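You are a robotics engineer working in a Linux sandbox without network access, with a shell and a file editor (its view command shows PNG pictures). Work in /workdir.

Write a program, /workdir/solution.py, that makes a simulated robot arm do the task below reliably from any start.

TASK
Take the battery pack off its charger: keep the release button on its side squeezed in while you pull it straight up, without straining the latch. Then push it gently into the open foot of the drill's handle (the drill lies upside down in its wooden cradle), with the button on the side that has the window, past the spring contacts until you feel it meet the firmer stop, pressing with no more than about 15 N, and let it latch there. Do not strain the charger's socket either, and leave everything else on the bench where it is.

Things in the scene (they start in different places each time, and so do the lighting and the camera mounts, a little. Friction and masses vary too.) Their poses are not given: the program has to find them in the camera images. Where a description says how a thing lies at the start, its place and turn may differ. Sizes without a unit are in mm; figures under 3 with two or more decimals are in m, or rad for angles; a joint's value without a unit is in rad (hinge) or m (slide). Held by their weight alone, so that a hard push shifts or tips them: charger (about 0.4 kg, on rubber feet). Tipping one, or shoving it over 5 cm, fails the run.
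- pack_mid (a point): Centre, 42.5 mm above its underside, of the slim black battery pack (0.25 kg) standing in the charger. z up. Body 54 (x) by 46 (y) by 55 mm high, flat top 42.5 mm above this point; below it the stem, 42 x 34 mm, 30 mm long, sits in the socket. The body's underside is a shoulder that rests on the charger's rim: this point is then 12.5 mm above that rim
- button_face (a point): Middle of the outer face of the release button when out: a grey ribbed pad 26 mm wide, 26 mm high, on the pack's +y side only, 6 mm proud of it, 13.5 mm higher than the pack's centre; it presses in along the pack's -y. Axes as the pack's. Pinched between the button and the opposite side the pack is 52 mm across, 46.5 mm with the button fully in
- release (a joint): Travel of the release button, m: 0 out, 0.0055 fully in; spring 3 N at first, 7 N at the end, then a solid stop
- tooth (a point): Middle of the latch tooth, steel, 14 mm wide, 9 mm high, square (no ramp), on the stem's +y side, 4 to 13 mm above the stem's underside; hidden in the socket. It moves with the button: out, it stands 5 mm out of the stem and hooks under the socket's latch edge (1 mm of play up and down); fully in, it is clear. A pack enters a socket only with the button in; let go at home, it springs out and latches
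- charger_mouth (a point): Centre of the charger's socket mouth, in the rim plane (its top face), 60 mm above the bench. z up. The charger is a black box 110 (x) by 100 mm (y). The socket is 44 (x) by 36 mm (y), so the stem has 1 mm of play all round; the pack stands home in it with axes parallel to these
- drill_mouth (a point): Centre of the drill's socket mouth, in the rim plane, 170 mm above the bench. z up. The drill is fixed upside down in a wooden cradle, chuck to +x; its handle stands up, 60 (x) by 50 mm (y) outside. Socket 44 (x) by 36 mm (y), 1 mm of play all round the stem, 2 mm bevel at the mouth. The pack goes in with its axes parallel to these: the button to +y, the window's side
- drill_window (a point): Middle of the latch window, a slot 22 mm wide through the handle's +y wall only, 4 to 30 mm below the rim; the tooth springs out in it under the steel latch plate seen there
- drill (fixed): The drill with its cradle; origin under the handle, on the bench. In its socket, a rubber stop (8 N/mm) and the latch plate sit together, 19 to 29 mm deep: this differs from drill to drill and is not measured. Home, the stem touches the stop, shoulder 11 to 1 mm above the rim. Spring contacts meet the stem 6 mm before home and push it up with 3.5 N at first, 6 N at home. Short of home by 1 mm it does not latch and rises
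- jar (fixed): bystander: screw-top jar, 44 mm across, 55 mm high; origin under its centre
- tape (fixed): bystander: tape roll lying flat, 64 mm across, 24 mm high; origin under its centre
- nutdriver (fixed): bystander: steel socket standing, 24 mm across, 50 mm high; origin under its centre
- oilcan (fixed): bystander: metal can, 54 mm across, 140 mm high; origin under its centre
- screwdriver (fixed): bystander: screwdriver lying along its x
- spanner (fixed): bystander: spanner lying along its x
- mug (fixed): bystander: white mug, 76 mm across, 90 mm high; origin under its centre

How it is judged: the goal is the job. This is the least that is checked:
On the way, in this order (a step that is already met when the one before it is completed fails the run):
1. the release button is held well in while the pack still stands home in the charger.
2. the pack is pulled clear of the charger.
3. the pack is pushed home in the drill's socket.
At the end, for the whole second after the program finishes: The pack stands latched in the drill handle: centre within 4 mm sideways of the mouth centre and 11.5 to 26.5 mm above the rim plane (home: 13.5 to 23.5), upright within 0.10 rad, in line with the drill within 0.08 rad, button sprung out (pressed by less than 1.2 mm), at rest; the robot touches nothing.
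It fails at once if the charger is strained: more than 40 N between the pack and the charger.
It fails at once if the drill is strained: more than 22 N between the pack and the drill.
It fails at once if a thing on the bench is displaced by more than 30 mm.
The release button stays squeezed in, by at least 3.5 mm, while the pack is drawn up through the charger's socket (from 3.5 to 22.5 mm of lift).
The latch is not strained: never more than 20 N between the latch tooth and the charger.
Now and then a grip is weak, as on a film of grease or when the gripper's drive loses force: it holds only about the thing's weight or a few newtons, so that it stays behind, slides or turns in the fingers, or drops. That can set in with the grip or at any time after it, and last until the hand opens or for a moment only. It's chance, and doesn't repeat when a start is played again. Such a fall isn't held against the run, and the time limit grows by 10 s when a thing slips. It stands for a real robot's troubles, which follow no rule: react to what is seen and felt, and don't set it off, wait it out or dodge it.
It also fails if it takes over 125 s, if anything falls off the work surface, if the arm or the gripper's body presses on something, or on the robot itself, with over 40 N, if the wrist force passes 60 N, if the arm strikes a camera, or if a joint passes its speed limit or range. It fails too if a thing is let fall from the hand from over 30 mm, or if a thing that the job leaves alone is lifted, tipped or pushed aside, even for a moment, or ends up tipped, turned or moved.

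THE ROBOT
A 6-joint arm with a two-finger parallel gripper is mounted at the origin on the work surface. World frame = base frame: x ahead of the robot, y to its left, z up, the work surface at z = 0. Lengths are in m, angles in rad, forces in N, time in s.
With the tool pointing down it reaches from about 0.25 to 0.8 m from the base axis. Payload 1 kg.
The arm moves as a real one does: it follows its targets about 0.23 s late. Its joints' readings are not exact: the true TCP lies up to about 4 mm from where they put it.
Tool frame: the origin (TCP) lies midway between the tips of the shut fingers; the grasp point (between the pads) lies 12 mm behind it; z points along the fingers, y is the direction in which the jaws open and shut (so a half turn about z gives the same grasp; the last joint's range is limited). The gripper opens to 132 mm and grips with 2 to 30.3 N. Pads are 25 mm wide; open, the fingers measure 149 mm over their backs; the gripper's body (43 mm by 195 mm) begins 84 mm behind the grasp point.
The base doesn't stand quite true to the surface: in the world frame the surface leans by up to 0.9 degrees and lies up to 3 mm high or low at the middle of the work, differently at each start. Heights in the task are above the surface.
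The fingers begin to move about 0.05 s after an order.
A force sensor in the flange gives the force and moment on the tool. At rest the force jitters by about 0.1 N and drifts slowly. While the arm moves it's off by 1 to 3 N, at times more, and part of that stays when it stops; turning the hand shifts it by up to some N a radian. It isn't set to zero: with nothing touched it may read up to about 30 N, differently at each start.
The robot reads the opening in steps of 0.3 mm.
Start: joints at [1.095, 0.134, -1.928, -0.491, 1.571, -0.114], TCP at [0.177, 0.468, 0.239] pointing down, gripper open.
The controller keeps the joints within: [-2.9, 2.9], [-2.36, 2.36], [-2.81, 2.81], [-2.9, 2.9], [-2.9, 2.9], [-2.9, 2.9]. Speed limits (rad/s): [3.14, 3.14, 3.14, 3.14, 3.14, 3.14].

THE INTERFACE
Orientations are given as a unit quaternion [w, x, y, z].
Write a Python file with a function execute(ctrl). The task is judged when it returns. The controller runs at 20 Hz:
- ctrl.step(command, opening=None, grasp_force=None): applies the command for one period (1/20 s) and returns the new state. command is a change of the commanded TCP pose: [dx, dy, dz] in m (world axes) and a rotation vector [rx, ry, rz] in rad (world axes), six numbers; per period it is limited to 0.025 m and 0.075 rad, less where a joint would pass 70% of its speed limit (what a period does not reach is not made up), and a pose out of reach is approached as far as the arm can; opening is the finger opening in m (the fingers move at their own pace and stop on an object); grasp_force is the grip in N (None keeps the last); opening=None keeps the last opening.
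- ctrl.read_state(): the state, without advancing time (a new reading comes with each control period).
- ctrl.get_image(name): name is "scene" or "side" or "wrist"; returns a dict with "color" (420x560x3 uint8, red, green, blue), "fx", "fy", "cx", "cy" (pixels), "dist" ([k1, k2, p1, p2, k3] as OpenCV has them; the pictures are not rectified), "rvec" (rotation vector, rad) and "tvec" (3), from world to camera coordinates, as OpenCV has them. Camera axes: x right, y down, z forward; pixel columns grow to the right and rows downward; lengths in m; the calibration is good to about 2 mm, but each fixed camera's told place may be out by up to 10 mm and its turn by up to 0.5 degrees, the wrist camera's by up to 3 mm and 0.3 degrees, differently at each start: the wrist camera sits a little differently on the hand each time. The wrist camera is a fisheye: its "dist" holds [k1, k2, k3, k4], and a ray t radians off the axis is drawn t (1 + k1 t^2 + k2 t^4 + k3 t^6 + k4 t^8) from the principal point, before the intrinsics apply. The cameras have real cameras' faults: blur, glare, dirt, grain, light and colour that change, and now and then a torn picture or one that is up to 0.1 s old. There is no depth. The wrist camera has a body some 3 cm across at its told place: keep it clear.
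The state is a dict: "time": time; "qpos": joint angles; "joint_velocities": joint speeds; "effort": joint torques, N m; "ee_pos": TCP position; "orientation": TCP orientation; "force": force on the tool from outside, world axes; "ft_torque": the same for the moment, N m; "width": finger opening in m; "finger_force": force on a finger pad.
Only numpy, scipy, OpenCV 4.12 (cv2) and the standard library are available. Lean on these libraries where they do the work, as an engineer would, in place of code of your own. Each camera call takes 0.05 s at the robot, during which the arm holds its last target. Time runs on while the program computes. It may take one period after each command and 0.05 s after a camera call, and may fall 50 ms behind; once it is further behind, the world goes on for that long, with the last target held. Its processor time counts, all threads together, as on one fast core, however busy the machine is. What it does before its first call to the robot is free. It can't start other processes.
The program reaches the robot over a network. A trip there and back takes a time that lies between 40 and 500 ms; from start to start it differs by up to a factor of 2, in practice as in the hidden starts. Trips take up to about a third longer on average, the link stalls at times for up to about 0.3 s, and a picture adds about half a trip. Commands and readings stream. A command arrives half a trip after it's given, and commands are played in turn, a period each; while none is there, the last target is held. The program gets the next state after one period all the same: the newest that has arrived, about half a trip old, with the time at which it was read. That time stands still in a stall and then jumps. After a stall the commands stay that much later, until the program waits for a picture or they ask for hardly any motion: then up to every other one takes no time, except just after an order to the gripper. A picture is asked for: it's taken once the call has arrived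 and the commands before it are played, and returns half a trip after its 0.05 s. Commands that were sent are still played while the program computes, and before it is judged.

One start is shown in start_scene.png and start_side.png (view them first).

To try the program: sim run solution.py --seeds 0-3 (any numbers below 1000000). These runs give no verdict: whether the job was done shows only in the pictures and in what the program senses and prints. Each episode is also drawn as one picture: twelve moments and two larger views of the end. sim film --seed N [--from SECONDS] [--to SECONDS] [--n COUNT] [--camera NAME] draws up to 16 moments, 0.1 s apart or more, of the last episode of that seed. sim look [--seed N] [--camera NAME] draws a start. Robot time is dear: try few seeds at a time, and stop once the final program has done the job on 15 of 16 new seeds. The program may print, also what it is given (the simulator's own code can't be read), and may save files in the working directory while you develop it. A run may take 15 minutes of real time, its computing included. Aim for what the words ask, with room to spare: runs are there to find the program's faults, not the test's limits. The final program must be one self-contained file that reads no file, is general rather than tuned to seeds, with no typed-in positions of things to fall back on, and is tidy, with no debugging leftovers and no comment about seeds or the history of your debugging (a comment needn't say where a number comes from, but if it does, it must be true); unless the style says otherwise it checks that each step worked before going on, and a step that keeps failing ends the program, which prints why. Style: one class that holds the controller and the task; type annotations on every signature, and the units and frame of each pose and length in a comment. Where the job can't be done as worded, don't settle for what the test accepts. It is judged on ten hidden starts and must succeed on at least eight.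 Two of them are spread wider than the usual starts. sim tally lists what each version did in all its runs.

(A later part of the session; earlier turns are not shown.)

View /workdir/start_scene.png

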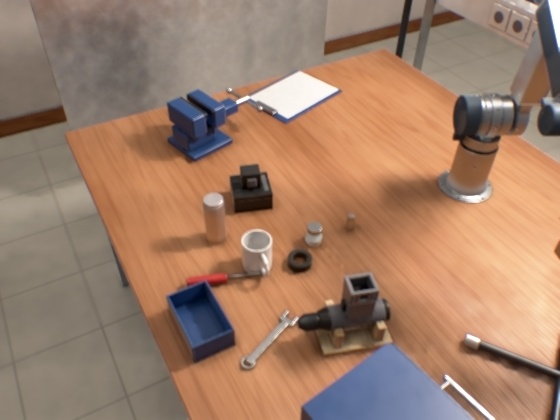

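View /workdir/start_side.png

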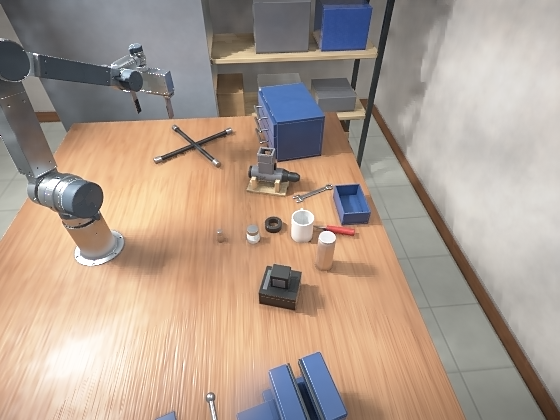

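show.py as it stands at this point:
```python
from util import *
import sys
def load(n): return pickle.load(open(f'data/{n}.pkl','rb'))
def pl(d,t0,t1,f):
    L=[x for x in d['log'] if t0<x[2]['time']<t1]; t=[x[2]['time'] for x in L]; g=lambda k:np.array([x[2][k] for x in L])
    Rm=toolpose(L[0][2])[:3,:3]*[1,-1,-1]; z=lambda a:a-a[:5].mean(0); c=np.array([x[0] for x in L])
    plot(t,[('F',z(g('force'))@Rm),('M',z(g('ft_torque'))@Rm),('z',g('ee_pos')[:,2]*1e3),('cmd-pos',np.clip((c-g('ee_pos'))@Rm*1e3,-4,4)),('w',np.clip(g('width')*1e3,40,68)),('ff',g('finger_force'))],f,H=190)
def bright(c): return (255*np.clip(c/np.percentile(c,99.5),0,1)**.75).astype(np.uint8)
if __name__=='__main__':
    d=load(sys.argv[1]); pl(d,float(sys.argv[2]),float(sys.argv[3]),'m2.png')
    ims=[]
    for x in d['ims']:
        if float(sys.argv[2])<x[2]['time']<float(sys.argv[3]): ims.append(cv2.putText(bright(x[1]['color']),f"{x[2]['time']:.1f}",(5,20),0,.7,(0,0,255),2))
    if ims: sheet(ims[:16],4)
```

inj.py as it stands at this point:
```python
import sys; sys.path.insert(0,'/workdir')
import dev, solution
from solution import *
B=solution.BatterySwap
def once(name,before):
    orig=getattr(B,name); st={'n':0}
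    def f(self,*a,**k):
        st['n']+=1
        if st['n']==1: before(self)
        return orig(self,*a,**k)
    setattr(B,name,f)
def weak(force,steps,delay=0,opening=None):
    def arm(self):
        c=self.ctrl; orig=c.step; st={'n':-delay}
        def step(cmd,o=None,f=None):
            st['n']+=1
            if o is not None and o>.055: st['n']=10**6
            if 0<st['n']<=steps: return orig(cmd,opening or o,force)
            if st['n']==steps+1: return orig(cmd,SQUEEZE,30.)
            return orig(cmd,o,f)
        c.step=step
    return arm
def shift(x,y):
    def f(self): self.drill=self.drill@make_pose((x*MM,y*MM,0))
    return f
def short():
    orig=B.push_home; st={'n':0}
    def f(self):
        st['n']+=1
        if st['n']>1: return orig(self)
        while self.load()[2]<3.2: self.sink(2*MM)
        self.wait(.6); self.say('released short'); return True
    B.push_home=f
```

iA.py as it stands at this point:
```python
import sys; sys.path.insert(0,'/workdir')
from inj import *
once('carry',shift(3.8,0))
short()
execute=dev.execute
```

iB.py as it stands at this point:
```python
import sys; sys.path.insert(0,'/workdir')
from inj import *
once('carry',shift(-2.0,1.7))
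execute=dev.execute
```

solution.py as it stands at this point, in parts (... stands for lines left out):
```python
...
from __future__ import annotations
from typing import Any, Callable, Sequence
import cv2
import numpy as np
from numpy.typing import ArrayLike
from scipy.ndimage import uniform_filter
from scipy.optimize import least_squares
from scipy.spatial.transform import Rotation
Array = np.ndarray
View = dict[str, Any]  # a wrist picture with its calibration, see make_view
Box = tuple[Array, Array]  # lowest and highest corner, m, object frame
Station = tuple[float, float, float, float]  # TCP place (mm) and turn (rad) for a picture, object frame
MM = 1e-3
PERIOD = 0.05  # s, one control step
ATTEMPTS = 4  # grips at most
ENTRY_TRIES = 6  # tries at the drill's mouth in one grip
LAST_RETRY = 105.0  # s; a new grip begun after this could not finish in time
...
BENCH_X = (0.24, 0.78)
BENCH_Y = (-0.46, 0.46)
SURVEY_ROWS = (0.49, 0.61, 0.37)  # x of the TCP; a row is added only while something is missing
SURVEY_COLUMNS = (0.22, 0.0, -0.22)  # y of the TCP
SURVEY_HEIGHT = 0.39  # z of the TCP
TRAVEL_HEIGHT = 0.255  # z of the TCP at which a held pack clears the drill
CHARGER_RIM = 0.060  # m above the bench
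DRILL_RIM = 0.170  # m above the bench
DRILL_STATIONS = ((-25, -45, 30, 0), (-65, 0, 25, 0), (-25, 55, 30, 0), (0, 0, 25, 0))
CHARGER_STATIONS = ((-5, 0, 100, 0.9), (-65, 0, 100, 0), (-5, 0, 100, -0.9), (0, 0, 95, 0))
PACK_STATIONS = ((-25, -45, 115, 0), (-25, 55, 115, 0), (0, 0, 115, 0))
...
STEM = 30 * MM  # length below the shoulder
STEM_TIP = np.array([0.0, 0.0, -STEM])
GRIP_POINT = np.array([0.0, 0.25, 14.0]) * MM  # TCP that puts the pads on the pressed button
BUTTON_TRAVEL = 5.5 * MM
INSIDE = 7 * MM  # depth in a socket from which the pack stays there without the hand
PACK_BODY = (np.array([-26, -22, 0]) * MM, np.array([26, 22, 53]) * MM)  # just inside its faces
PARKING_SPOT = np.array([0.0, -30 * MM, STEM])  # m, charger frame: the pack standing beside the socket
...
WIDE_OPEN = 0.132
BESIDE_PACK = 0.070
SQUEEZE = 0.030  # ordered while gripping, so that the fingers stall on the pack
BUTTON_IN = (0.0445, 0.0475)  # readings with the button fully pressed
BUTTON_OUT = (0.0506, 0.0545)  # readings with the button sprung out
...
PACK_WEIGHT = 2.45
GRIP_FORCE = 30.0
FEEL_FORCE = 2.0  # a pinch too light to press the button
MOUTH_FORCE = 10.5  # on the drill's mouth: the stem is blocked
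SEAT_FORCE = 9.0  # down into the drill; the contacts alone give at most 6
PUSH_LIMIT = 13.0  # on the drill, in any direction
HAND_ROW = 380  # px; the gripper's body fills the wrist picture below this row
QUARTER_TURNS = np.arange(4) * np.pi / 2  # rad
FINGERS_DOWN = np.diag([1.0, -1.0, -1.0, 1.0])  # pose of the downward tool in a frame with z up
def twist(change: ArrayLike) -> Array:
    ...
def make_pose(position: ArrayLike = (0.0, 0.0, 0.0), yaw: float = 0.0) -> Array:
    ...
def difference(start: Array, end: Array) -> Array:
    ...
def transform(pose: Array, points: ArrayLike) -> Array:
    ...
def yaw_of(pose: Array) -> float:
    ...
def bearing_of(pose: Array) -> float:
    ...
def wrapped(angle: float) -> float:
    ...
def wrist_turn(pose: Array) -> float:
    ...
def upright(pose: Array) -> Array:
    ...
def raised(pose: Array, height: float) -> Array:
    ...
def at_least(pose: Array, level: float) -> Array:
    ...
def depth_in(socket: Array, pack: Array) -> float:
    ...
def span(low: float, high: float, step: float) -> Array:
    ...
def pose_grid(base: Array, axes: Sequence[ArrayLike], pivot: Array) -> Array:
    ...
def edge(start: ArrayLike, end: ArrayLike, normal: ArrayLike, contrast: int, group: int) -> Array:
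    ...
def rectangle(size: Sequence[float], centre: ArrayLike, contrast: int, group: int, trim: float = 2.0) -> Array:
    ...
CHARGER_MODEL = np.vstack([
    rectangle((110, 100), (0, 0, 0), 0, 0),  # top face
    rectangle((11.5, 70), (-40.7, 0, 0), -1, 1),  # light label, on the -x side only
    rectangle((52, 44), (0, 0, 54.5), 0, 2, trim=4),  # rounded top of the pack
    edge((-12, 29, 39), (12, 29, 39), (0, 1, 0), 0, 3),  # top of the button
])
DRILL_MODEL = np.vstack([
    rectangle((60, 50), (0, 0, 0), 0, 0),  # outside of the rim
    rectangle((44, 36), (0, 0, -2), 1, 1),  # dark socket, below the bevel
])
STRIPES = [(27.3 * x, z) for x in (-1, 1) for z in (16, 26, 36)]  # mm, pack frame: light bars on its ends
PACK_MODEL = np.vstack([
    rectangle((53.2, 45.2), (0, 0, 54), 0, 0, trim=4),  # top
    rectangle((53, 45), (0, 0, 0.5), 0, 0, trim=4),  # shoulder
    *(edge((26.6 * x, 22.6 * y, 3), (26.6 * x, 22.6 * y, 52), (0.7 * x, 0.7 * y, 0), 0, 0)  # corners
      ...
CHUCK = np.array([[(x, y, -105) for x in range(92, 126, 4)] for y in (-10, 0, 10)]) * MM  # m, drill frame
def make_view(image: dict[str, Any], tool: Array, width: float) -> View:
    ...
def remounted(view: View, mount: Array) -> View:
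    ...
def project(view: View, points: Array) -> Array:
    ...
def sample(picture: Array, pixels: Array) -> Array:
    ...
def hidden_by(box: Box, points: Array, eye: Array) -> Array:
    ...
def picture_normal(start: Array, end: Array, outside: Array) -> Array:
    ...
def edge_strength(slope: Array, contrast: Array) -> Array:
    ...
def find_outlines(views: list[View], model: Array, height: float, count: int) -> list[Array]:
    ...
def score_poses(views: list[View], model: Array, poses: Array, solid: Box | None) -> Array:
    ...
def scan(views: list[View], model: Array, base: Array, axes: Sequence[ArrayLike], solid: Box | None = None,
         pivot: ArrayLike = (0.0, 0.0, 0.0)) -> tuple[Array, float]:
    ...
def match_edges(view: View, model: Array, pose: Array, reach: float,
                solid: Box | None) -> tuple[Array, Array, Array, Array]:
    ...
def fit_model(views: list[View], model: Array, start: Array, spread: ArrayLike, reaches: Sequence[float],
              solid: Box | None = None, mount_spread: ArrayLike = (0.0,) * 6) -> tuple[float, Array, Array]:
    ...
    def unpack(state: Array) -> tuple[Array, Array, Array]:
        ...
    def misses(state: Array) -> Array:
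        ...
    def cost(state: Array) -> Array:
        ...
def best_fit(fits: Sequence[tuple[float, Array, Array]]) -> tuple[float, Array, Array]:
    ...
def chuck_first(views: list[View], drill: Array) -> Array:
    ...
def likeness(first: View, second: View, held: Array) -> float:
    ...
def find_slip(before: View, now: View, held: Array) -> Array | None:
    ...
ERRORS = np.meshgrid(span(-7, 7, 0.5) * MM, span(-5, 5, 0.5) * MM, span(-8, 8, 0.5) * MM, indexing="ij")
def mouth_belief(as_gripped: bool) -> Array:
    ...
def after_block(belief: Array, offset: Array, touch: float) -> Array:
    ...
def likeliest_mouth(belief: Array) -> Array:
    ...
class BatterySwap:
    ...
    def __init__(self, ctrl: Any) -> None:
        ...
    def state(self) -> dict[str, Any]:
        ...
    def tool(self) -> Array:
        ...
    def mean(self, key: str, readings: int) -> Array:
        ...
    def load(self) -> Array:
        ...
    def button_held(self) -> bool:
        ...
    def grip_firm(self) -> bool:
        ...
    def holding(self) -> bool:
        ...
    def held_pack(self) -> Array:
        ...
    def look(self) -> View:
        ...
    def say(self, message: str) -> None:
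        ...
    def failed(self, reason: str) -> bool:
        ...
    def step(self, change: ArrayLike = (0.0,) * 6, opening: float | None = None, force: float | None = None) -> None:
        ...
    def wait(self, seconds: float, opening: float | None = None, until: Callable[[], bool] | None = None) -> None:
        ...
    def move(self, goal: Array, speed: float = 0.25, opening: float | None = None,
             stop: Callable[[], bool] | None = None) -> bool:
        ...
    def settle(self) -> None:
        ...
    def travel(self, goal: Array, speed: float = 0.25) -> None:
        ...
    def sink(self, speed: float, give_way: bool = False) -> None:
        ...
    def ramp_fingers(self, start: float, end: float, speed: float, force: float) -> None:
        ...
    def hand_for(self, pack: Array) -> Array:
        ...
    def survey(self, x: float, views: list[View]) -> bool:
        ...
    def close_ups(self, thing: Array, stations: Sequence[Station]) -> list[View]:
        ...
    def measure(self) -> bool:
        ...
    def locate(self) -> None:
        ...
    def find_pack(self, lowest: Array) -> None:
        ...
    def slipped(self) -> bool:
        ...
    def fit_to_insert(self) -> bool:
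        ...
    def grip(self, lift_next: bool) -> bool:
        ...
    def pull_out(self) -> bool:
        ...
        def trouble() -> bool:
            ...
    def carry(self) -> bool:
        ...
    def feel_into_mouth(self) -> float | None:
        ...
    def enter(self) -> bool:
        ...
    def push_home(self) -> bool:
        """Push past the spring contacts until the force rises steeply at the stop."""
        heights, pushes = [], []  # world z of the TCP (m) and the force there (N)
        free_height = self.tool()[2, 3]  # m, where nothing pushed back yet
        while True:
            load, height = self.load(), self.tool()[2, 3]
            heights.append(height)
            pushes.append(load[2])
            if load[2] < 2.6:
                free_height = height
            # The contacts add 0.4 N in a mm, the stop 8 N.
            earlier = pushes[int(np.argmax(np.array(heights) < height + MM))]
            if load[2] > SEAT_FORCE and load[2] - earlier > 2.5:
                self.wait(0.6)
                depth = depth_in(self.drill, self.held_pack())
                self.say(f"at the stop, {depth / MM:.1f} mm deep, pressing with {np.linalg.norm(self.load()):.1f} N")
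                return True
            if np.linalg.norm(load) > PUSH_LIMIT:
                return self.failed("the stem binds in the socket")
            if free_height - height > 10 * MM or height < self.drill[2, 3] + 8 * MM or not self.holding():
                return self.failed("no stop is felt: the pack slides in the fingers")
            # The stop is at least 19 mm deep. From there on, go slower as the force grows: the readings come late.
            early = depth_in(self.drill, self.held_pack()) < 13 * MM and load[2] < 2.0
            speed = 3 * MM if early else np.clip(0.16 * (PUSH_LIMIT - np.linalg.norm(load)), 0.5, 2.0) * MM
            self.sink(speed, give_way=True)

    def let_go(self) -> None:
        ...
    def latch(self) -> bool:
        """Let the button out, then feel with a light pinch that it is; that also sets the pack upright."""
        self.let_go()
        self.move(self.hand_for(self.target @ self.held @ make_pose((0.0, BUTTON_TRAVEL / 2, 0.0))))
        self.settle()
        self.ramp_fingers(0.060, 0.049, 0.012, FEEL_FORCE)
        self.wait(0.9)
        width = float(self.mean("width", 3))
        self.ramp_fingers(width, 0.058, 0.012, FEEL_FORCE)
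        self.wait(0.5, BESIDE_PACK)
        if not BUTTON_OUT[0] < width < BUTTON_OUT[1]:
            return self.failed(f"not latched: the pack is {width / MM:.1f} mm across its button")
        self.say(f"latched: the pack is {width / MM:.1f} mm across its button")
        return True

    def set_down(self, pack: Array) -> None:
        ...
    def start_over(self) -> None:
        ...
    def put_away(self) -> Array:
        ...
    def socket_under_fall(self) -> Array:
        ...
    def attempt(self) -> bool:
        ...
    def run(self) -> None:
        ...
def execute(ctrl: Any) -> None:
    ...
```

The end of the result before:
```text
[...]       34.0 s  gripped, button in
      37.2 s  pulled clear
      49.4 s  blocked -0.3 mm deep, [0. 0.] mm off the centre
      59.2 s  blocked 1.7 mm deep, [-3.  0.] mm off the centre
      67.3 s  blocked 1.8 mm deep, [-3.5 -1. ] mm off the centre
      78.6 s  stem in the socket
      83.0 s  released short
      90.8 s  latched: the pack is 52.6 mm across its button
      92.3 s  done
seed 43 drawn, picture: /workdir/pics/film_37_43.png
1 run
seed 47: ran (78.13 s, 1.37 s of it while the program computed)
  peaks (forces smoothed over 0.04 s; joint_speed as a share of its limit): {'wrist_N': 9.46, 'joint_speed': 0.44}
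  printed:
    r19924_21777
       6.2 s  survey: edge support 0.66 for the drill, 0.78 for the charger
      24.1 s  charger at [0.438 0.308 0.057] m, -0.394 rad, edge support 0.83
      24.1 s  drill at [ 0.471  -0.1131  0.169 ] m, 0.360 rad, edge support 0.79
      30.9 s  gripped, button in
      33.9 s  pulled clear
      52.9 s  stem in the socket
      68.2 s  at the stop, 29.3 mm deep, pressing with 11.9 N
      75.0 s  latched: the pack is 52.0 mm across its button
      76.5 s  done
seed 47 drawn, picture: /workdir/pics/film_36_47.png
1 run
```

```bash
cd /workdir; python3 -c "
from show import *
from solution import *
d=load('r19924_21780'); pl(d,76,93,'m2.png'); D=d['drill']
for x in d['log']:
    s=x[2]
    if 82<s['time']<91 and int(s['time']*20)%3==0: print(round(s['time'],2),(transform(np.linalg.inv(D),s['ee_pos'])*1e3-[-3.8,.25,44]).round(1),round(s['width']*1e3,1),round(s['finger_force'],1))
"; sim film --seed 43 --from 80 --to 94 --n 8 --camera wrist
```

View /workdir/m2.png

View /workdir/pics/film_37_43.png

```text
82.08 [ -0.2   0.5 -13.6] 46.1 29.9
82.22 [ -0.1   0.5 -13.8] 46.1 29.9
82.36 [ -0.    0.5 -13.8] 46.1 29.9
82.54 [  0.1   0.4 -14.1] 46.1 29.9
82.67 [  0.    0.4 -14.4] 46.1 29.9
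82.81 [  0.    0.5 -14.8] 46.1 29.9
82.97 [  0.    0.5 -15.2] 46.1 29.9
83.12 [  0.    0.5 -15.5] 46.1 29.9
83.27 [ -0.    0.4 -15.5] 46.1 29.9
83.58 [ -0.    0.5 -15.6] 46.1 29.9
83.72 [ -0.    0.5 -15.6] 46.6 6.0
83.88 [  0.    0.7 -15.6] 48.0 3.8
83.88 [  0.    0.7 -15.6] 48.0 3.6
84.18 [ -0.4   0.5 -16.1] 50.1 0.0
84.33 [ -0.5   0.6 -16.2] 51.2 0.0
84.47 [ -0.5   0.6 -16.2] 52.3 0.0
84.62 [ -0.5   0.6 -16.2] 53.7 0.0
84.62 [ -0.5   0.6 -16.2] 53.7 0.0
84.62 [ -0.5   0.6 -16.2] 53.7 0.0
84.62 [ -0.5   0.6 -16.2] 53.7 0.0
84.78 [ -0.5   0.6 -16.2] 54.7 0.0
84.92 [ -0.5   0.6 -16.2] 56.1 0.0
85.07 [ -0.5   0.6 -16.2] 56.6 0.0
85.22 [ -0.5   0.6 -16.1] 57.7 0.0
85.38 [ -0.5   0.6 -16.2] 58.8 0.0
85.53 [ -0.5   0.6 -16.1] 61.5 0.0
85.66 [ -0.5   0.6 -16.2] 69.4 0.0
85.82 [ -0.5   0.6 -16.2] 69.9 0.0
85.97 [ -0.5   0.6 -16.2] 69.9 0.0
86.12 [ -0.5   0.6 -16.1] 69.9 0.0
86.28 [ -0.4   1.2 -16.2] 69.9 0.0
86.42 [ -0.2   2.5 -16.2] 69.9 0.0
86.56 [ -0.4   3.1 -16.5] 69.9 0.0
86.7 [ -0.4   3.2 -16.5] 69.9 0.0
86.88 [ -0.4   3.2 -16.5] 69.9 0.0
87.02 [ -0.4   3.2 -16.5] 69.9 0.0
87.17 [ -0.4   3.3 -16.5] 69.9 0.0
87.31 [ -0.4   3.2 -16.5] 69.9 0.0
87.46 [ -0.4   3.3 -16.5] 69.9 0.0
87.62 [ -0.4   3.3 -16.5] 69.9 0.0
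87.79 [ -0.4   3.2 -16.4] 69.9 0.0
87.91 [ -0.4   3.3 -16.5] 69.9 0.0
87.91 [ -0.4   3.3 -16.5] 69.9 0.0
88.23 [ -0.4   3.3 -16.5] 69.9 0.0
88.5 [ -0.4   3.3 -16.5] 63.4 0.0
88.67 [ -0.4   3.2 -16.4] 58.0 0.0
88.83 [ -0.4   3.3 -16.5] 56.1 0.0
88.95 [ -0.3   3.1 -16.4] 54.5 1.4
88.99 [ -0.3   3.1 -16.3] 54.2 1.7
89.26 [ -0.3   2.9 -15.8] 52.6 2.0
89.43 [ -0.3   2.9 -15.8] 52.6 2.0
89.57 [ -0.3   2.9 -15.8] 52.6 2.0
89.72 [ -0.3   2.9 -15.8] 52.6 2.0
89.88 [ -0.3   2.9 -15.8] 52.6 2.0
90.03 [ -0.3   2.9 -15.8] 52.6 2.0
90.16 [ -0.3   2.9 -15.8] 52.6 2.0
90.33 [ -0.3   2.9 -15.8] 52.6 2.0
90.49 [ -0.4   3.2 -15.9] 54.2 0.1
90.62 [ -0.3   3.3 -16. ] 55.8 0.0
90.78 [ -0.3   3.2 -16. ] 57.7 0.0
90.92 [ -0.4   3.3 -16. ] 69.1 0.0
picture: /workdir/pics/part_0_43.png
```

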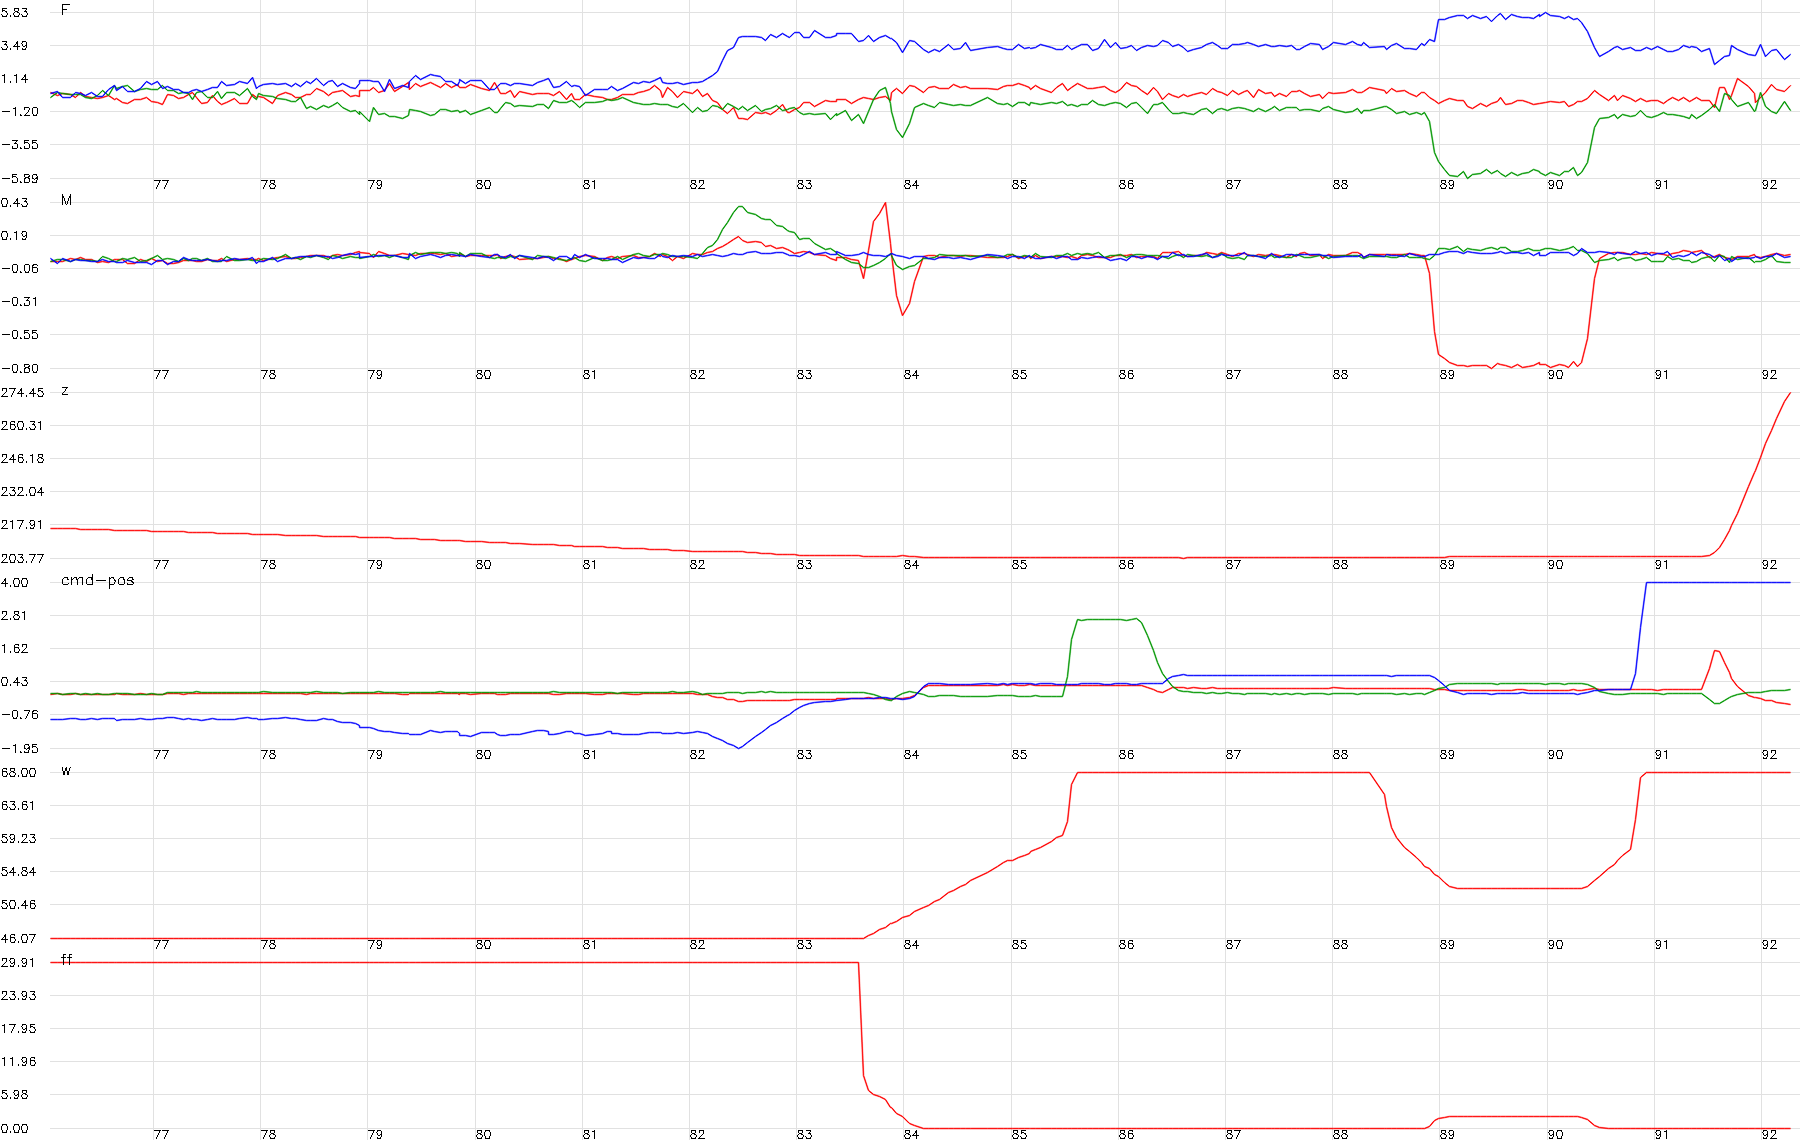

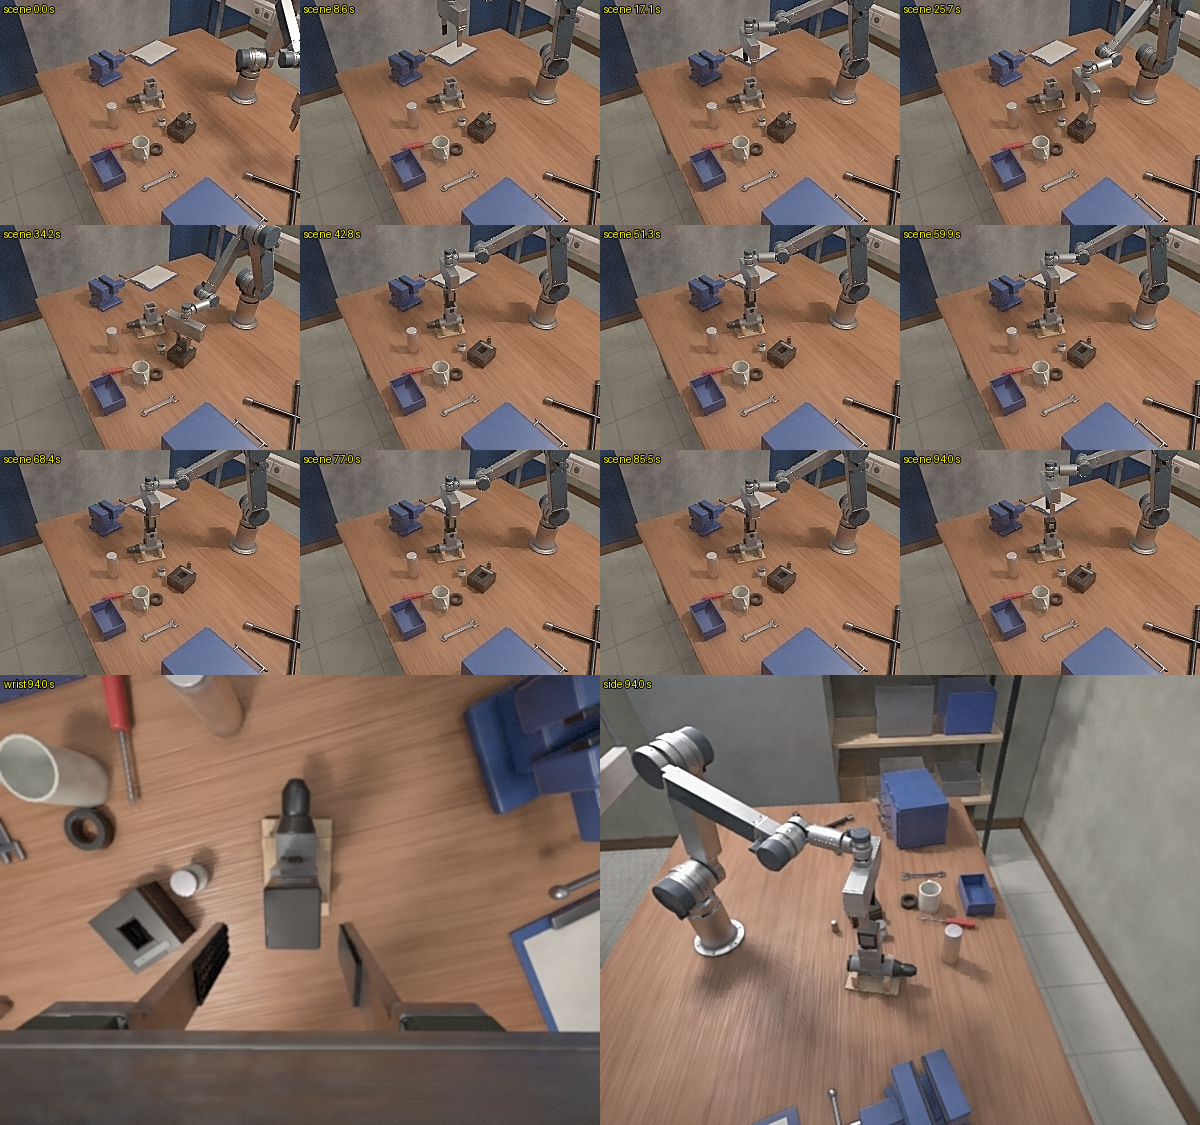

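```bash
cd /workdir; cat > t17.py <<'E'
from show import *
from solution import *
import glob
for f in sorted(glob.glob(sys.argv[1])):
    d=load(f[5:-4]); D=d['drill']
    for t,m in d['msg']:
        if 'latched' in m:
            L=[x[2] for x in d['log'] if t-8.5<x[2]['time']<t]; i=max(k for k,s in enumerate(L) if s['finger_force']>1.9); j=max(k for k,s in enumerate(L[:i]) if s['width']>.068)
            g=lambda key:(np.mean([s[key] for s in L[i-6:i-1]],0)-np.mean([s[key] for s in L[j-6:j]],0))@D[:3,:3]
            print(f[5:-4],m,g('force').round(1),g('ft_torque').round(2),round(max(s['width'] for s in L[:j] if s['finger_force']>2.5)*1e3,1))
E
python3 t17.py 'data/r19*'
```

```text
r19452_1010 latched: the pack is 52.0 mm across its button [ 0.3 -0.5  0.2] [-0.02 -0.02  0.01] 51.8
r19452_1013 latched: the pack is 52.0 mm across its button [ 0.4 -0.9  1. ] [-0.21  0.03  0.01] 49.1
r19452_1014 latched: the pack is 52.0 mm across its button [ 0.1 -0.5  0.9] [-0.05  0.01  0.01] 50.4
r19452_1015 latched: the pack is 52.0 mm across its button [-0.  -0.4  0.6] [-0.07  0.01  0.  ] 52.0
r19583_7160 latched: the pack is 52.0 mm across its button [-0.2 -0.4  0.6] [-0.09  0.02  0.01] 50.4
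r19583_7165 latched: the pack is 52.0 mm across its button [-0.3  0.   0.4] [ 0.02  0.02 -0.  ] 50.4
r19787_14854 latched: the pack is 52.0 mm across its button [-0.2  0.4  0.5] [-0.07  0.    0.03] 50.7
r19787_14855 latched: the pack is 52.0 mm across its button [-0.3 -0.4  0.3] [-0.09  0.   -0.  ] 51.2
r19924_21777 latched: the pack is 52.0 mm across its button [-0.2 -0.4  0.8] [-0.03  0.02  0.  ] 50.7
r19924_21780 latched: the pack is 52.6 mm across its button [-0.8 -4.2  1.9] [-0.82  0.06  0.02] 48.2
```

```bash
cd /workdir; python3 - <<'E'
s=open('solution.py').read()
def rep(a,b):
    global s
    assert s.count(a)==1,a
    s=s.replace(a,b)
rep('''        self.ramp_fingers(0.060, 0.049, 0.012, FEEL_FORCE)
        self.wait(0.9)
        width = float(self.mean("width", 3))
''','''        untouched = self.mean("force", 6)
        self.ramp_fingers(0.060, 0.049, 0.012, FEEL_FORCE)
        self.wait(1.0)
        width = float(self.mean("width", 3))
        sideways = (self.mean("force", 4) - untouched) @ self.drill[:3, 1]  # N, along the drill's y
''')
rep('''            return self.failed(f"not latched: the pack is {width / MM:.1f} mm across its button")
''','''            return self.failed(f"not latched: the pack is {width / MM:.1f} mm across its button")
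        if sideways < -2.5:
            return self.failed("not latched: the pinch meets only the pack's back, not the button")
''')
rep("height < self.drill[2, 3] + 8 * MM","height < self.drill[2, 3] + 7 * MM")
open('solution.py','w').write(s)
E
w(){ printf "import sys; sys.path.insert(0,'/workdir')\nfrom inj import *\n$2\nexecute=dev.execute\n" > $1.py; }
w iA "short()"
w iB "once('pull_out',weak(30.,8,52,.062))"
(sim run iA.py --seeds 48 >a.txt & sim run iB.py --seeds 49 >b.txt; wait); cat a.txt b.txt; sed -n '/^class Batt/,$p' solution.py; awk 'length>120' solution.py
```

```text
seed 48: ran (91.31 s, 2.46 s of it while the program computed)
  peaks (forces smoothed over 0.04 s; joint_speed as a share of its limit): {'wrist_N': 9.07, 'joint_speed': 0.39}
  printed:
    r20023_24648
       6.4 s  survey: edge support 0.66 for the drill, 0.76 for the charger
      24.1 s  charger at [0.4824 0.2396 0.0574] m, 0.196 rad, edge support 0.84
      24.1 s  drill at [ 0.5065 -0.0607  0.17  ] m, 0.031 rad, edge support 0.79
      31.1 s  gripped, button in
      34.0 s  pulled clear
      49.5 s  stem in the socket
      54.9 s  released short
      62.9 s  not latched: the pinch meets only the pack's back, not the button
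      68.7 s  pack at [ 0.5012 -0.0614  0.1776] m, 0.025 rad, edge support 0.54
      74.7 s  gripped, button in
      80.3 s  at the stop, 27.8 mm deep, pressing with 10.7 N
      88.2 s  latched: the pack is 52.0 mm across its button
      89.7 s  done
seed 48 drawn, picture: /workdir/pics/film_39_48.png
1 run
seed 49: ran (45.44 s, 2.67 s of it while the program computed)
  peaks (forces smoothed over 0.04 s; joint_speed as a share of its limit): {'wrist_N': 4.61, 'joint_speed': 0.4}
  printed:
    r20023_24647
       6.5 s  survey: edge support 0.57 for the drill, 0.61 for the charger
      26.4 s  charger at [0.6091 0.1932 0.0668] m, 0.130 rad, edge support 0.87
      26.4 s  drill at [ 0.6292 -0.3012  0.1713] m, 0.503 rad, edge support 0.75
      33.5 s  gripped, button in
      36.5 s  pulled clear
      37.5 s  the grip has given way
      42.8 s  pack at [0.6088 0.1843 0.0665] m, 0.183 rad, edge support 0.38
    Traceback (most recent call last):
      File "/workdir/dev.py", line 13, in execute
        try: t.run()
             ~~~~~^^
      File "/workdir/solution.py", line 946, in run
        self.start_over()
        ~~~~~~~~~~~~~~~^^
      File "/workdir/solution.py", line 899, in start_over
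        self.find_pack(lowest)
        ~~~~~~~~~~~~~~^^^^^^^^
      File "/workdir/solution.py", line 703, in find_pack
        raise RuntimeError("the pack has fallen over, and cannot be gripped across its button from above")
    RuntimeError: the pack has fallen over, and cannot be gripped across its button from above
seed 49 drawn, picture: /workdir/pics/film_38_49.png
1 run
class BatterySwap:
    """Holds the controller and carries out the task. Steps return whether they worked."""

    def __init__(self, ctrl: Any) -> None:
        self.ctrl = ctrl
        self.states: list[dict[str, Any]] = [ctrl.read_state()]
        self.target = self.tool()  # commanded TCP pose
        self.mount = np.eye(4)  # correction of the wrist camera's mount, camera frame
        self.charger = np.eye(4)
        self.drill = np.eye(4)
        self.pack = np.eye(4)  # where the pack last stood
        self.grip_pose = np.eye(4)  # TCP pose for a grip, pack frame
        self.held = np.eye(4)  # pose of the gripped pack, tool frame
        self.held_view: View = {}  # picture of the pack at `held`
        self.free_force = np.zeros(3)  # N, world axes: the reading with the pack hanging free

    # ---- sensing

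    @property
    def state(self) -> dict[str, Any]:
        """The newest reading."""
        return self.states[-1]

    def tool(self) -> Array:
        """Measured TCP pose."""
        pose = make_pose(self.state["ee_pos"])
        pose[:3, :3] = Rotation.from_quat(np.roll(self.state["orientation"], -1)).as_matrix()
        return pose

    def mean(self, key: str, readings: int) -> Array:
        """Average of the last readings of one entry of the state."""
        return np.mean([state[key] for state in self.states[-readings:]], axis=0)

    def load(self) -> Array:
        """Force (N, world axes) of the surroundings on the held pack."""
        return self.mean("force", 2) - self.free_force

    def button_held(self) -> bool:
        """Whether the opening shows the pack between the pads with its button in."""
        return BUTTON_IN[0] < self.state["width"] < BUTTON_IN[1]

    def grip_firm(self) -> bool:
        """Whether the button is in and the fingers press with about the force ordered."""
        return self.button_held() and self.state["finger_force"] > 0.8 * GRIP_FORCE

    def holding(self) -> bool:
        """Whether the pack is between the pads, however lightly."""
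        return BUTTON_IN[0] < self.state["width"] < BUTTON_OUT[1]

    def held_pack(self) -> Array:
        """Pose of the pack in the hand."""
        return self.tool() @ self.held

    def look(self) -> View:
        """Take a wrist picture."""
        image = self.ctrl.get_image("wrist")
        self.states.append(self.ctrl.read_state())
        return remounted(make_view(image, self.tool(), self.state["width"]), self.mount)

    def say(self, message: str) -> None:
        """Print a line of progress."""
        print(f"{self.state['time']:6.1f} s  {message}")

    def failed(self, reason: str) -> bool:
        """Print why a step did not work, and give that as its result."""
        self.say(reason)
        return False

    # ---- moving

    def step(self, change: ArrayLike = (0.0,) * 6, opening: float | None = None, force: float | None = None) -> None:
        """For one period, shift (m) and turn (rad) the commanded pose in world axes and order the fingers."""
        change = np.asarray(change, float)
        self.states.append(self.ctrl.step(change, opening, force))
        position = self.target[:3, 3] + change[:3]
        self.target = twist(change) @ self.target
        self.target[:3, 3] = position

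    def wait(self, seconds: float, opening: float | None = None, until: Callable[[], bool] | None = None) -> None:
        """Hold the commanded pose for `seconds`, or `until` a condition is met."""
        for _ in range(round(seconds / PERIOD)):
            self.step(opening=opening)
            if until is not None and until():
                return

    def move(self, goal: Array, speed: float = 0.25, opening: float | None = None,
             stop: Callable[[], bool] | None = None) -> bool:
        """Command a smooth straight move to a TCP pose at a mean `speed` (m/s); False if `stop` ended it."""
        change = difference(self.target, goal)
        if abs(wrist_turn(goal) - wrist_turn(self.target) + bearing_of(goal) - bearing_of(self.target)) > np.pi:
            change[3:] *= 1 - 2 * np.pi / np.linalg.norm(change[3:])  # the short way passes the last joint's end
        distance, angle = np.linalg.norm(change[:3]), np.linalg.norm(change[3:])
        seconds = max(distance / speed, 2.2 * np.sqrt(distance), angle / 0.9, (angle + distance / 0.35) / 1.3)
        phase = np.linspace(0, 1, int(seconds / PERIOD) + 2)
        for share in np.diff(3 * phase ** 2 - 2 * phase ** 3):
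            self.step(change * share, opening)
            if stop is not None and stop():
                return False
        return True

    def settle(self) -> None:
        """Wait in free space for the arm to catch up with its commands and come to rest."""
        self.wait(0.3)
        self.wait(1.7, until=lambda: np.linalg.norm(difference(self.tool(), self.target)[:3]) < 0.25 * MM)
        self.wait(0.3)

    def travel(self, goal: Array, speed: float = 0.25) -> None:
        """Go to a TCP pose; if it is far, pass above everything on the bench."""
        if np.linalg.norm(goal[:2, 3] - self.target[:2, 3]) > 0.12:
            self.move(at_least(self.target, TRAVEL_HEIGHT), speed)
            self.move(at_least(goal, TRAVEL_HEIGHT), speed)
        self.move(goal, speed)

    def sink(self, speed: float, give_way: bool = False) -> None:
        """Go down at `speed` (m/s) for one period, unless the readings have stalled.

        With `give_way` the hand also yields to a sideways load of more than 2 N.
        """
        side = self.load()[:2] * give_way
        drift = np.clip(0.15 * MM * (side - np.clip(side, -2.0, 2.0)), -speed / 2, speed / 2)  # m/s, world axes
        fresh = self.state["time"] > self.states[-3]["time"]
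        self.step(np.r_[drift, -speed, 0.0, 0.0, 0.0] * PERIOD * fresh)

    def ramp_fingers(self, start: float, end: float, speed: float, force: float) -> None:
        """Order the opening from `start` to `end` (m) at `speed` (m/s), with a grip of `force` (N)."""
        for opening in np.linspace(start, end, round(abs(end - start) / speed / PERIOD) + 1):
            self.step(opening=opening, force=force)

    def hand_for(self, pack: Array) -> Array:
        """TCP pose that gives the held pack this pose."""
        return pack @ np.linalg.inv(self.held)

    # ---- finding things

    def survey(self, x: float, views: list[View]) -> bool:
        """Add a row of high views at world `x` (m) and find both things roughly; says whether both are clear."""
        for y in sorted(SURVEY_COLUMNS, reverse=bool(self.target[1, 3] > 0)):
            self.move(make_pose((x, y, SURVEY_HEIGHT)) @ FINGERS_DOWN, speed=0.3, opening=WIDE_OPEN)
            self.wait(0.3)
            views.append(self.look())
        spread = (5 * MM, 5 * MM, 5 * MM, 0, 0, 0.1)
        drill_support, self.drill, _ = best_fit([
            fit_model(views, DRILL_MODEL, pose, spread, (5, 3, 2))
            for pose in find_outlines(views, DRILL_MODEL, DRILL_RIM, 3)])
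        charger_support, self.charger, _ = best_fit([
            fit_model(views, CHARGER_MODEL, pose @ make_pose(yaw=turn), spread, (5, 3, 2), PACK_BODY)
            for pose in find_outlines(views, CHARGER_MODEL, CHARGER_RIM, 2) for turn in QUARTER_TURNS])
        self.say(f"survey: edge support {drill_support:.2f} for the drill, {charger_support:.2f} for the charger")
        # The very first reading sags below the arm's own target, so take the target anew from the arm at rest.
        self.wait(0.5)
        self.target = self.tool()
        return drill_support > 0.45 and charger_support > 0.5

    def close_ups(self, thing: Array, stations: Sequence[Station]) -> list[View]:
        """Pictures from stations over the thing, or over its half turn if that suits the wrist better."""
        frame = upright(thing)
        if abs(wrapped(yaw_of(frame) - bearing_of(frame) / 2)) > np.pi / 2:
            frame = frame @ make_pose(yaw=np.pi)
        views = []
        for *place, turn in stations:
            self.travel(frame @ make_pose(np.array(place) * MM, turn) @ FINGERS_DOWN)
            self.wait(0.5, WIDE_OPEN)
            views.append(self.look())
            if np.linalg.norm(difference(self.tool(), self.target)[:3]) > 6 * MM:  # the station is out of reach
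                self.settle()
                self.target = self.tool()
        return views

    def measure(self) -> bool:
        """Measure the drill and the charger from close by; turning the hand also shows the camera's mount."""
        spread = (5 * MM, 5 * MM, 5 * MM, 0.01, 0.01, 0.1)
        drill_views = self.close_ups(self.drill, DRILL_STATIONS)
        charger_views = self.close_ups(self.charger, CHARGER_STATIONS)
        charger_support, charger, mount = best_fit([
            fit_model(charger_views, CHARGER_MODEL, upright(self.charger) @ make_pose(yaw=turn), spread,
                      (12, 6, 3, 2), PACK_BODY, mount_spread=(2 * MM,) * 3 + (0.004,) * 3)
            for turn in QUARTER_TURNS])
        drill_views = [remounted(view, mount) for view in drill_views]
        across = span(-8, 8, 1) * MM
        drill, _ = scan(drill_views, DRILL_MODEL, upright(self.drill),
                        (across, across, span(-6, 6, 2) * MM, 0, 0, span(-0.03, 0.03, 0.03)))
        drill_support, drill, _ = fit_model(drill_views, DRILL_MODEL, drill, spread, (3, 2, 2))
        if drill_support < 0.45 or charger_support < 0.55:
            return self.failed(f"close-ups unclear: edge support {drill_support:.2f} and {charger_support:.2f}")
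        self.charger, self.drill, self.mount = upright(charger), upright(chuck_first(drill_views, drill)), mount
        for name, pose, support in (("charger", self.charger, charger_support), ("drill", self.drill, drill_support)):
            self.say(f"{name} at {np.round(pose[:3, 3], 4)} m, {yaw_of(pose):.3f} rad, edge support {support:.2f}")
        return True

    def locate(self) -> None:
        """Find both things and choose the way round to grip that keeps the last joint nearest its middle."""
        views: list[View] = []
        for x in SURVEY_ROWS:
            if self.survey(x, views) or x == SURVEY_ROWS[-1]:
                if self.measure():
                    break
                self.move(at_least(self.target, TRAVEL_HEIGHT))
        else:
            raise RuntimeError("the charger and the drill were not both recognised")
        self.pack = self.charger
        self.grip_pose = min(
            (make_pose(GRIP_POINT, turn) @ FINGERS_DOWN for turn in (0.0, np.pi)),
            key=lambda grip: max(abs(wrist_turn(thing @ grip)) for thing in (self.charger, self.drill)))

    def find_pack(self, lowest: Array) -> None:
        """Find the pack standing at the pose `lowest` or up to a stem's length above it."""
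        self.move(at_least(self.target, lowest[2, 3] + 0.115), speed=0.1)
        views = self.close_ups(lowest, PACK_STATIONS)
        across = span(-9, 9, 1.5) * MM
        pack, _ = scan(views, PACK_MODEL, lowest,
                       (across, across, span(-2, 32, 2) * MM, 0, 0, span(-0.06, 0.06, 0.06)), PACK_BODY)
        support, pack, _ = fit_model(views, PACK_MODEL, pack, (2 * MM, 2 * MM, 2 * MM, 0.03, 0.03, 0.03),
                                     (4, 3, 2), PACK_BODY)
        self.say(f"pack at {np.round(pack[:3, 3], 4)} m, {yaw_of(pack):.3f} rad, edge support {support:.2f}")
        if support < 0.42:
            raise RuntimeError("the pack has fallen over, and cannot be gripped across its button from above")
        self.pack = upright(pack)
        if lowest is self.charger:  # it may have been nudged
            self.charger = upright(fit_model(views, CHARGER_MODEL, lowest, (3 * MM, 3 * MM, MM, 0.01, 0.01, 0.05),
                                             (10, 5, 3, 2), PACK_BODY)[1])
        for socket in (self.charger, self.drill):
            if depth_in(socket, pack) >= INSIDE and np.linalg.norm(pack[:2, 3] - socket[:2, 3]) < 5 * MM:
                self.pack = at_least(socket, pack[2, 3])  # the socket's sharp edges place it better than its own

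    def slipped(self) -> bool:
        """Look whether the pack has moved between the pads, and if so take up its new pose."""
        view = self.look()
        button_out = max(self.state["width"] - BUTTON_IN[1], 0.0)
        pose = find_slip(self.held_view, view, self.held @ make_pose((0.0, -button_out / 2, 0.0)))
        if pose is None:
            return False
        change = difference(np.eye(4), np.linalg.inv(self.held) @ pose)
        self.say(f"the pack has slipped by {change[2] / MM:.0f} mm and turned by {change[4]:.2f} rad")
        self.held, self.held_view = pose, view
        return True

    def fit_to_insert(self) -> bool:
        """Check that the pack is still held with its button in, and nearly straight."""
        if not self.button_held():
            return self.failed("the grip has given way")
        if abs(self.held[0, 2]) > 0.13 or self.held[2, 3] - GRIP_POINT[2] > 22 * MM:
            return self.failed("the pack hangs too crooked or too low to go in")
        return True

    # ---- the steps

    def grip(self, lift_next: bool) -> bool:
        """Pinch the standing pack so that its button is fully in."""
        # The button meets its pad first, so the hand stands a little to that side.
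        grasp = self.pack @ make_pose((0.0, 0.5 * MM, 0.0)) @ self.grip_pose
        self.move(at_least(grasp, self.target[2, 3]), opening=BESIDE_PACK)
        # Arriving in the direction of the next move takes up the joints' friction, which keeps that move straight.
        self.move(raised(grasp, -4 * MM if lift_next else 4 * MM), speed=0.07)
        self.wait(0.2)
        self.move(grasp, speed=0.01)
        self.settle()
        self.free_force = self.mean("force", 6) - (0.0, 0.0, PACK_WEIGHT)
        self.ramp_fingers(0.062, 0.044, 0.016, GRIP_FORCE)
        self.wait(1.5, SQUEEZE, until=self.grip_firm)
        self.held, self.held_view = np.linalg.inv(self.grip_pose), self.look()
        if not self.grip_firm():
            self.say(f"poor grip: {self.state['width'] / MM:.1f} mm wide, {self.state['finger_force']:.0f} N")
            self.let_go()
            return False
        self.say("gripped, button in")
        return True

    def pull_out(self) -> bool:
        """Draw the pack straight up until its stem is clear, looking half way whether it comes along."""
        def trouble() -> bool:
            return not self.grip_firm() or self.load()[2] < -4.5 or np.linalg.norm(self.load()) > 25.0

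        start = self.target
        if self.move(raised(start, 16 * MM), speed=0.014, stop=trouble):
            self.wait(0.3)
            if self.slipped():
                return False
            if not trouble() and self.move(raised(start, STEM + 12 * MM), speed=0.025, stop=trouble):
                self.say("pulled clear")
                return True
        return self.failed("the pack sticks" if self.grip_firm() else "the grip has given way")

    def carry(self) -> bool:
        """Bring the pack over the drill's socket, and look whether it has kept its place in the hand."""
        for goal in (self.target, self.hand_for(self.drill)):
            goal = at_least(goal, TRAVEL_HEIGHT)
            if not self.move(goal, speed=0.18, stop=lambda: not self.button_held()):
                self.wait(0.4, until=self.button_held)
                if not self.fit_to_insert():
                    return False
                self.move(goal, speed=0.12)
        self.wait(0.4)
        if self.holding():
            self.slipped()
        return self.fit_to_insert()

    def feel_into_mouth(self) -> float | None:
        """Lower the stem slowly until the tooth is inside the drill.

        Returns None if it is, else the depth (m below the rim) at which the stem met what blocks it.
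        """
        touch = -np.inf  # m, the depth at which nothing pushed back yet
        while (depth := depth_in(self.drill, self.held_pack())) < INSIDE:
            load = self.load()
            if load[2] < 2.0 or np.isinf(touch):
                touch = depth
            sliding = not depth - touch < 6 * MM  # the pads ride down a pack that stands still
            if np.linalg.norm(load) > MOUTH_FORCE or sliding or not self.button_held():
                return touch
            self.sink(0.45 * MM if 0 < depth - touch < 1.8 * MM else 1.3 * MM, give_way=True)
        return None

    def enter(self) -> bool:
        """Get the stem into the drill's socket; if it is blocked, try where the mouth is then likeliest."""
        as_gripped = np.allclose(self.held @ self.grip_pose, np.eye(4))
        belief = mouth_belief(as_gripped)
        gap = 5 * MM if as_gripped else 13 * MM  # from the stem's tip down to the rim, where the slow part begins
        for _ in range(ENTRY_TRIES):
            offset = likeliest_mouth(belief)
            self.move(self.hand_for(self.drill @ make_pose((*offset, STEM + gap))), speed=0.04)
            self.settle()
            self.free_force = self.mean("force", 6)
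            touch = self.feel_into_mouth()
            if touch is None:
                self.say("stem in the socket")
                return True
            self.say(f"blocked {touch / MM:.1f} mm deep, {np.round(offset / MM, 1)} mm off the centre")
            self.wait(0.2)
            if self.holding() and self.slipped():
                belief, gap = mouth_belief(False), 8 * MM
            else:
                belief, gap = after_block(belief, offset, touch), np.clip(3.5 * MM - touch, 2 * MM, 13 * MM)
            if not self.holding() or depth_in(self.drill, self.held_pack()) >= INSIDE:
                return self.failed("the pack needs a new grip")
            self.move(raised(self.target, 14 * MM), speed=0.03)
            if not self.fit_to_insert():
                return False
        return self.failed("the stem does not go into the socket")

    def push_home(self) -> bool:
        """Push past the spring contacts until the force rises steeply at the stop."""
        heights, pushes = [], []  # world z of the TCP (m) and the force there (N)
        free_height = self.tool()[2, 3]  # m, where nothing pushed back yet
        while True:
            load, height = self.load(), self.tool()[2, 3]
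            heights.append(height)
            pushes.append(load[2])
            if load[2] < 2.6:
                free_height = height
            # The contacts add 0.4 N in a mm, the stop 8 N.
            earlier = pushes[int(np.argmax(np.array(heights) < height + MM))]
            if load[2] > SEAT_FORCE and load[2] - earlier > 2.5:
                self.wait(0.6)
                depth = depth_in(self.drill, self.held_pack())
                self.say(f"at the stop, {depth / MM:.1f} mm deep, pressing with {np.linalg.norm(self.load()):.1f} N")
                return True
            if np.linalg.norm(load) > PUSH_LIMIT:
                return self.failed("the stem binds in the socket")
            if free_height - height > 10 * MM or height < self.drill[2, 3] + 7 * MM or not self.holding():
                return self.failed("no stop is felt: the pack slides in the fingers")
            # The stop is at least 19 mm deep. From there on, go slower as the force grows: the readings come late.
            early = depth_in(self.drill, self.held_pack()) < 13 * MM and load[2] < 2.0
            speed = 3 * MM if early else np.clip(0.16 * (PUSH_LIMIT - np.linalg.norm(load)), 0.5, 2.0) * MM
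            self.sink(speed, give_way=True)

    def let_go(self) -> None:
        """Open the fingers slowly, so that the button comes out while they still hold the pack."""
        self.ramp_fingers(min(self.state["width"], 0.052), 0.060, 0.008, GRIP_FORCE)
        self.wait(0.6, BESIDE_PACK)

    def latch(self) -> bool:
        """Let the button out, then feel with a light pinch that it is; that also sets the pack upright."""
        self.let_go()
        self.move(self.hand_for(self.target @ self.held @ make_pose((0.0, BUTTON_TRAVEL / 2, 0.0))))
        self.settle()
        untouched = self.mean("force", 6)
        self.ramp_fingers(0.060, 0.049, 0.012, FEEL_FORCE)
        self.wait(1.0)
        width = float(self.mean("width", 3))
        sideways = (self.mean("force", 4) - untouched) @ self.drill[:3, 1]  # N, along the drill's y
        self.ramp_fingers(width, 0.058, 0.012, FEEL_FORCE)
        self.wait(0.5, BESIDE_PACK)
        if not BUTTON_OUT[0] < width < BUTTON_OUT[1]:
            return self.failed(f"not latched: the pack is {width / MM:.1f} mm across its button")
        if sideways < -2.5:
            return self.failed("not latched: the pinch meets only the pack's back, not the button")
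        self.say(f"latched: the pack is {width / MM:.1f} mm across its button")
        return True

    def set_down(self, pack: Array) -> None:
        """Lower the held pack until it stands, at about the pose `pack`."""
        goal = self.hand_for(pack)
        if self.target[2, 3] > goal[2, 3] + 9 * MM:
            self.move(raised(goal, 9 * MM), speed=0.05)
        self.wait(0.9)
        self.free_force = self.mean("force", 4)
        while self.load()[2] < 2.5 and self.tool()[2, 3] > goal[2, 3] - 7 * MM:
            self.sink(2 * MM)

    def start_over(self) -> None:
        """After a failed step, stand the pack somewhere safe, let go of it and find it again."""
        lowest = self.pack
        if self.state["width"] < BUTTON_OUT[1]:
            self.wait(0.5)
            if self.holding() and depth_in(self.drill, self.held_pack()) < INSIDE:
                self.slipped()
            lowest = self.put_away() if self.holding() else self.socket_under_fall()
            self.let_go()
        for socket in (self.charger, self.drill):
            if np.linalg.norm(lowest[:2, 3] - socket[:2, 3]) < 15 * MM:
                lowest = socket
        self.find_pack(lowest)

    def put_away(self) -> Array:
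        """Leave the held pack in the socket that it is in, or else stand it on the charger; returns that place."""
        pack = self.held_pack()
        if depth_in(self.drill, pack) >= INSIDE:
            return self.drill
        if depth_in(self.charger, pack) >= INSIDE:
            self.set_down(raised(pack, self.charger[2, 3] - pack[2, 3]))
            return self.charger
        self.say("standing the pack on the charger, to grip it anew")
        spot = self.charger @ make_pose(PARKING_SPOT)
        above = raised(self.hand_for(spot), 25 * MM)
        self.move(at_least(self.target, above[2, 3]), speed=0.04)
        self.travel(above, speed=0.15)
        self.set_down(spot)
        return spot

    def socket_under_fall(self) -> Array:
        """Pose of the socket over which the pack left the fingers."""
        last_held = next(state for state in reversed(self.states) if state["width"] > BUTTON_IN[0])
        for socket in (self.charger, self.drill):
            if np.linalg.norm(last_held["ee_pos"][:2] - socket[:2, 3]) < 20 * MM:
                return socket
        raise RuntimeError("the pack has fallen on to the bench, and this program cannot stand it up again")

    def attempt(self) -> bool:
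        """One try at the job, from wherever the pack stands."""
        in_drill = depth_in(self.drill, self.pack) >= INSIDE
        if not self.grip(lift_next=not in_drill):
            return False
        if not in_drill and not (self.pull_out() and self.carry() and self.enter()):
            return False
        self.pack = self.drill
        return self.push_home() and self.latch()

    def run(self) -> None:
        """Do the whole job; raises RuntimeError with the reason if it cannot be done."""
        self.locate()
        for tries in range(1, ATTEMPTS + 1):
            if self.attempt():
                break
            if tries == ATTEMPTS or self.state["time"] > LAST_RETRY:
                if self.holding():
                    self.put_away()
                    self.let_go()
                raise RuntimeError(f"none of {tries} tries has worked, and there is no room for another")
            self.start_over()
        self.move(raised(self.target, 0.08), speed=0.08)
        self.wait(0.5)
        self.say("done")


def execute(ctrl: Any) -> None:
    """Entry point."""
    task = BatterySwap(ctrl)
    try:
        task.run()
    except RuntimeError as reason:
        task.say(f"giving up: {reason}")
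```

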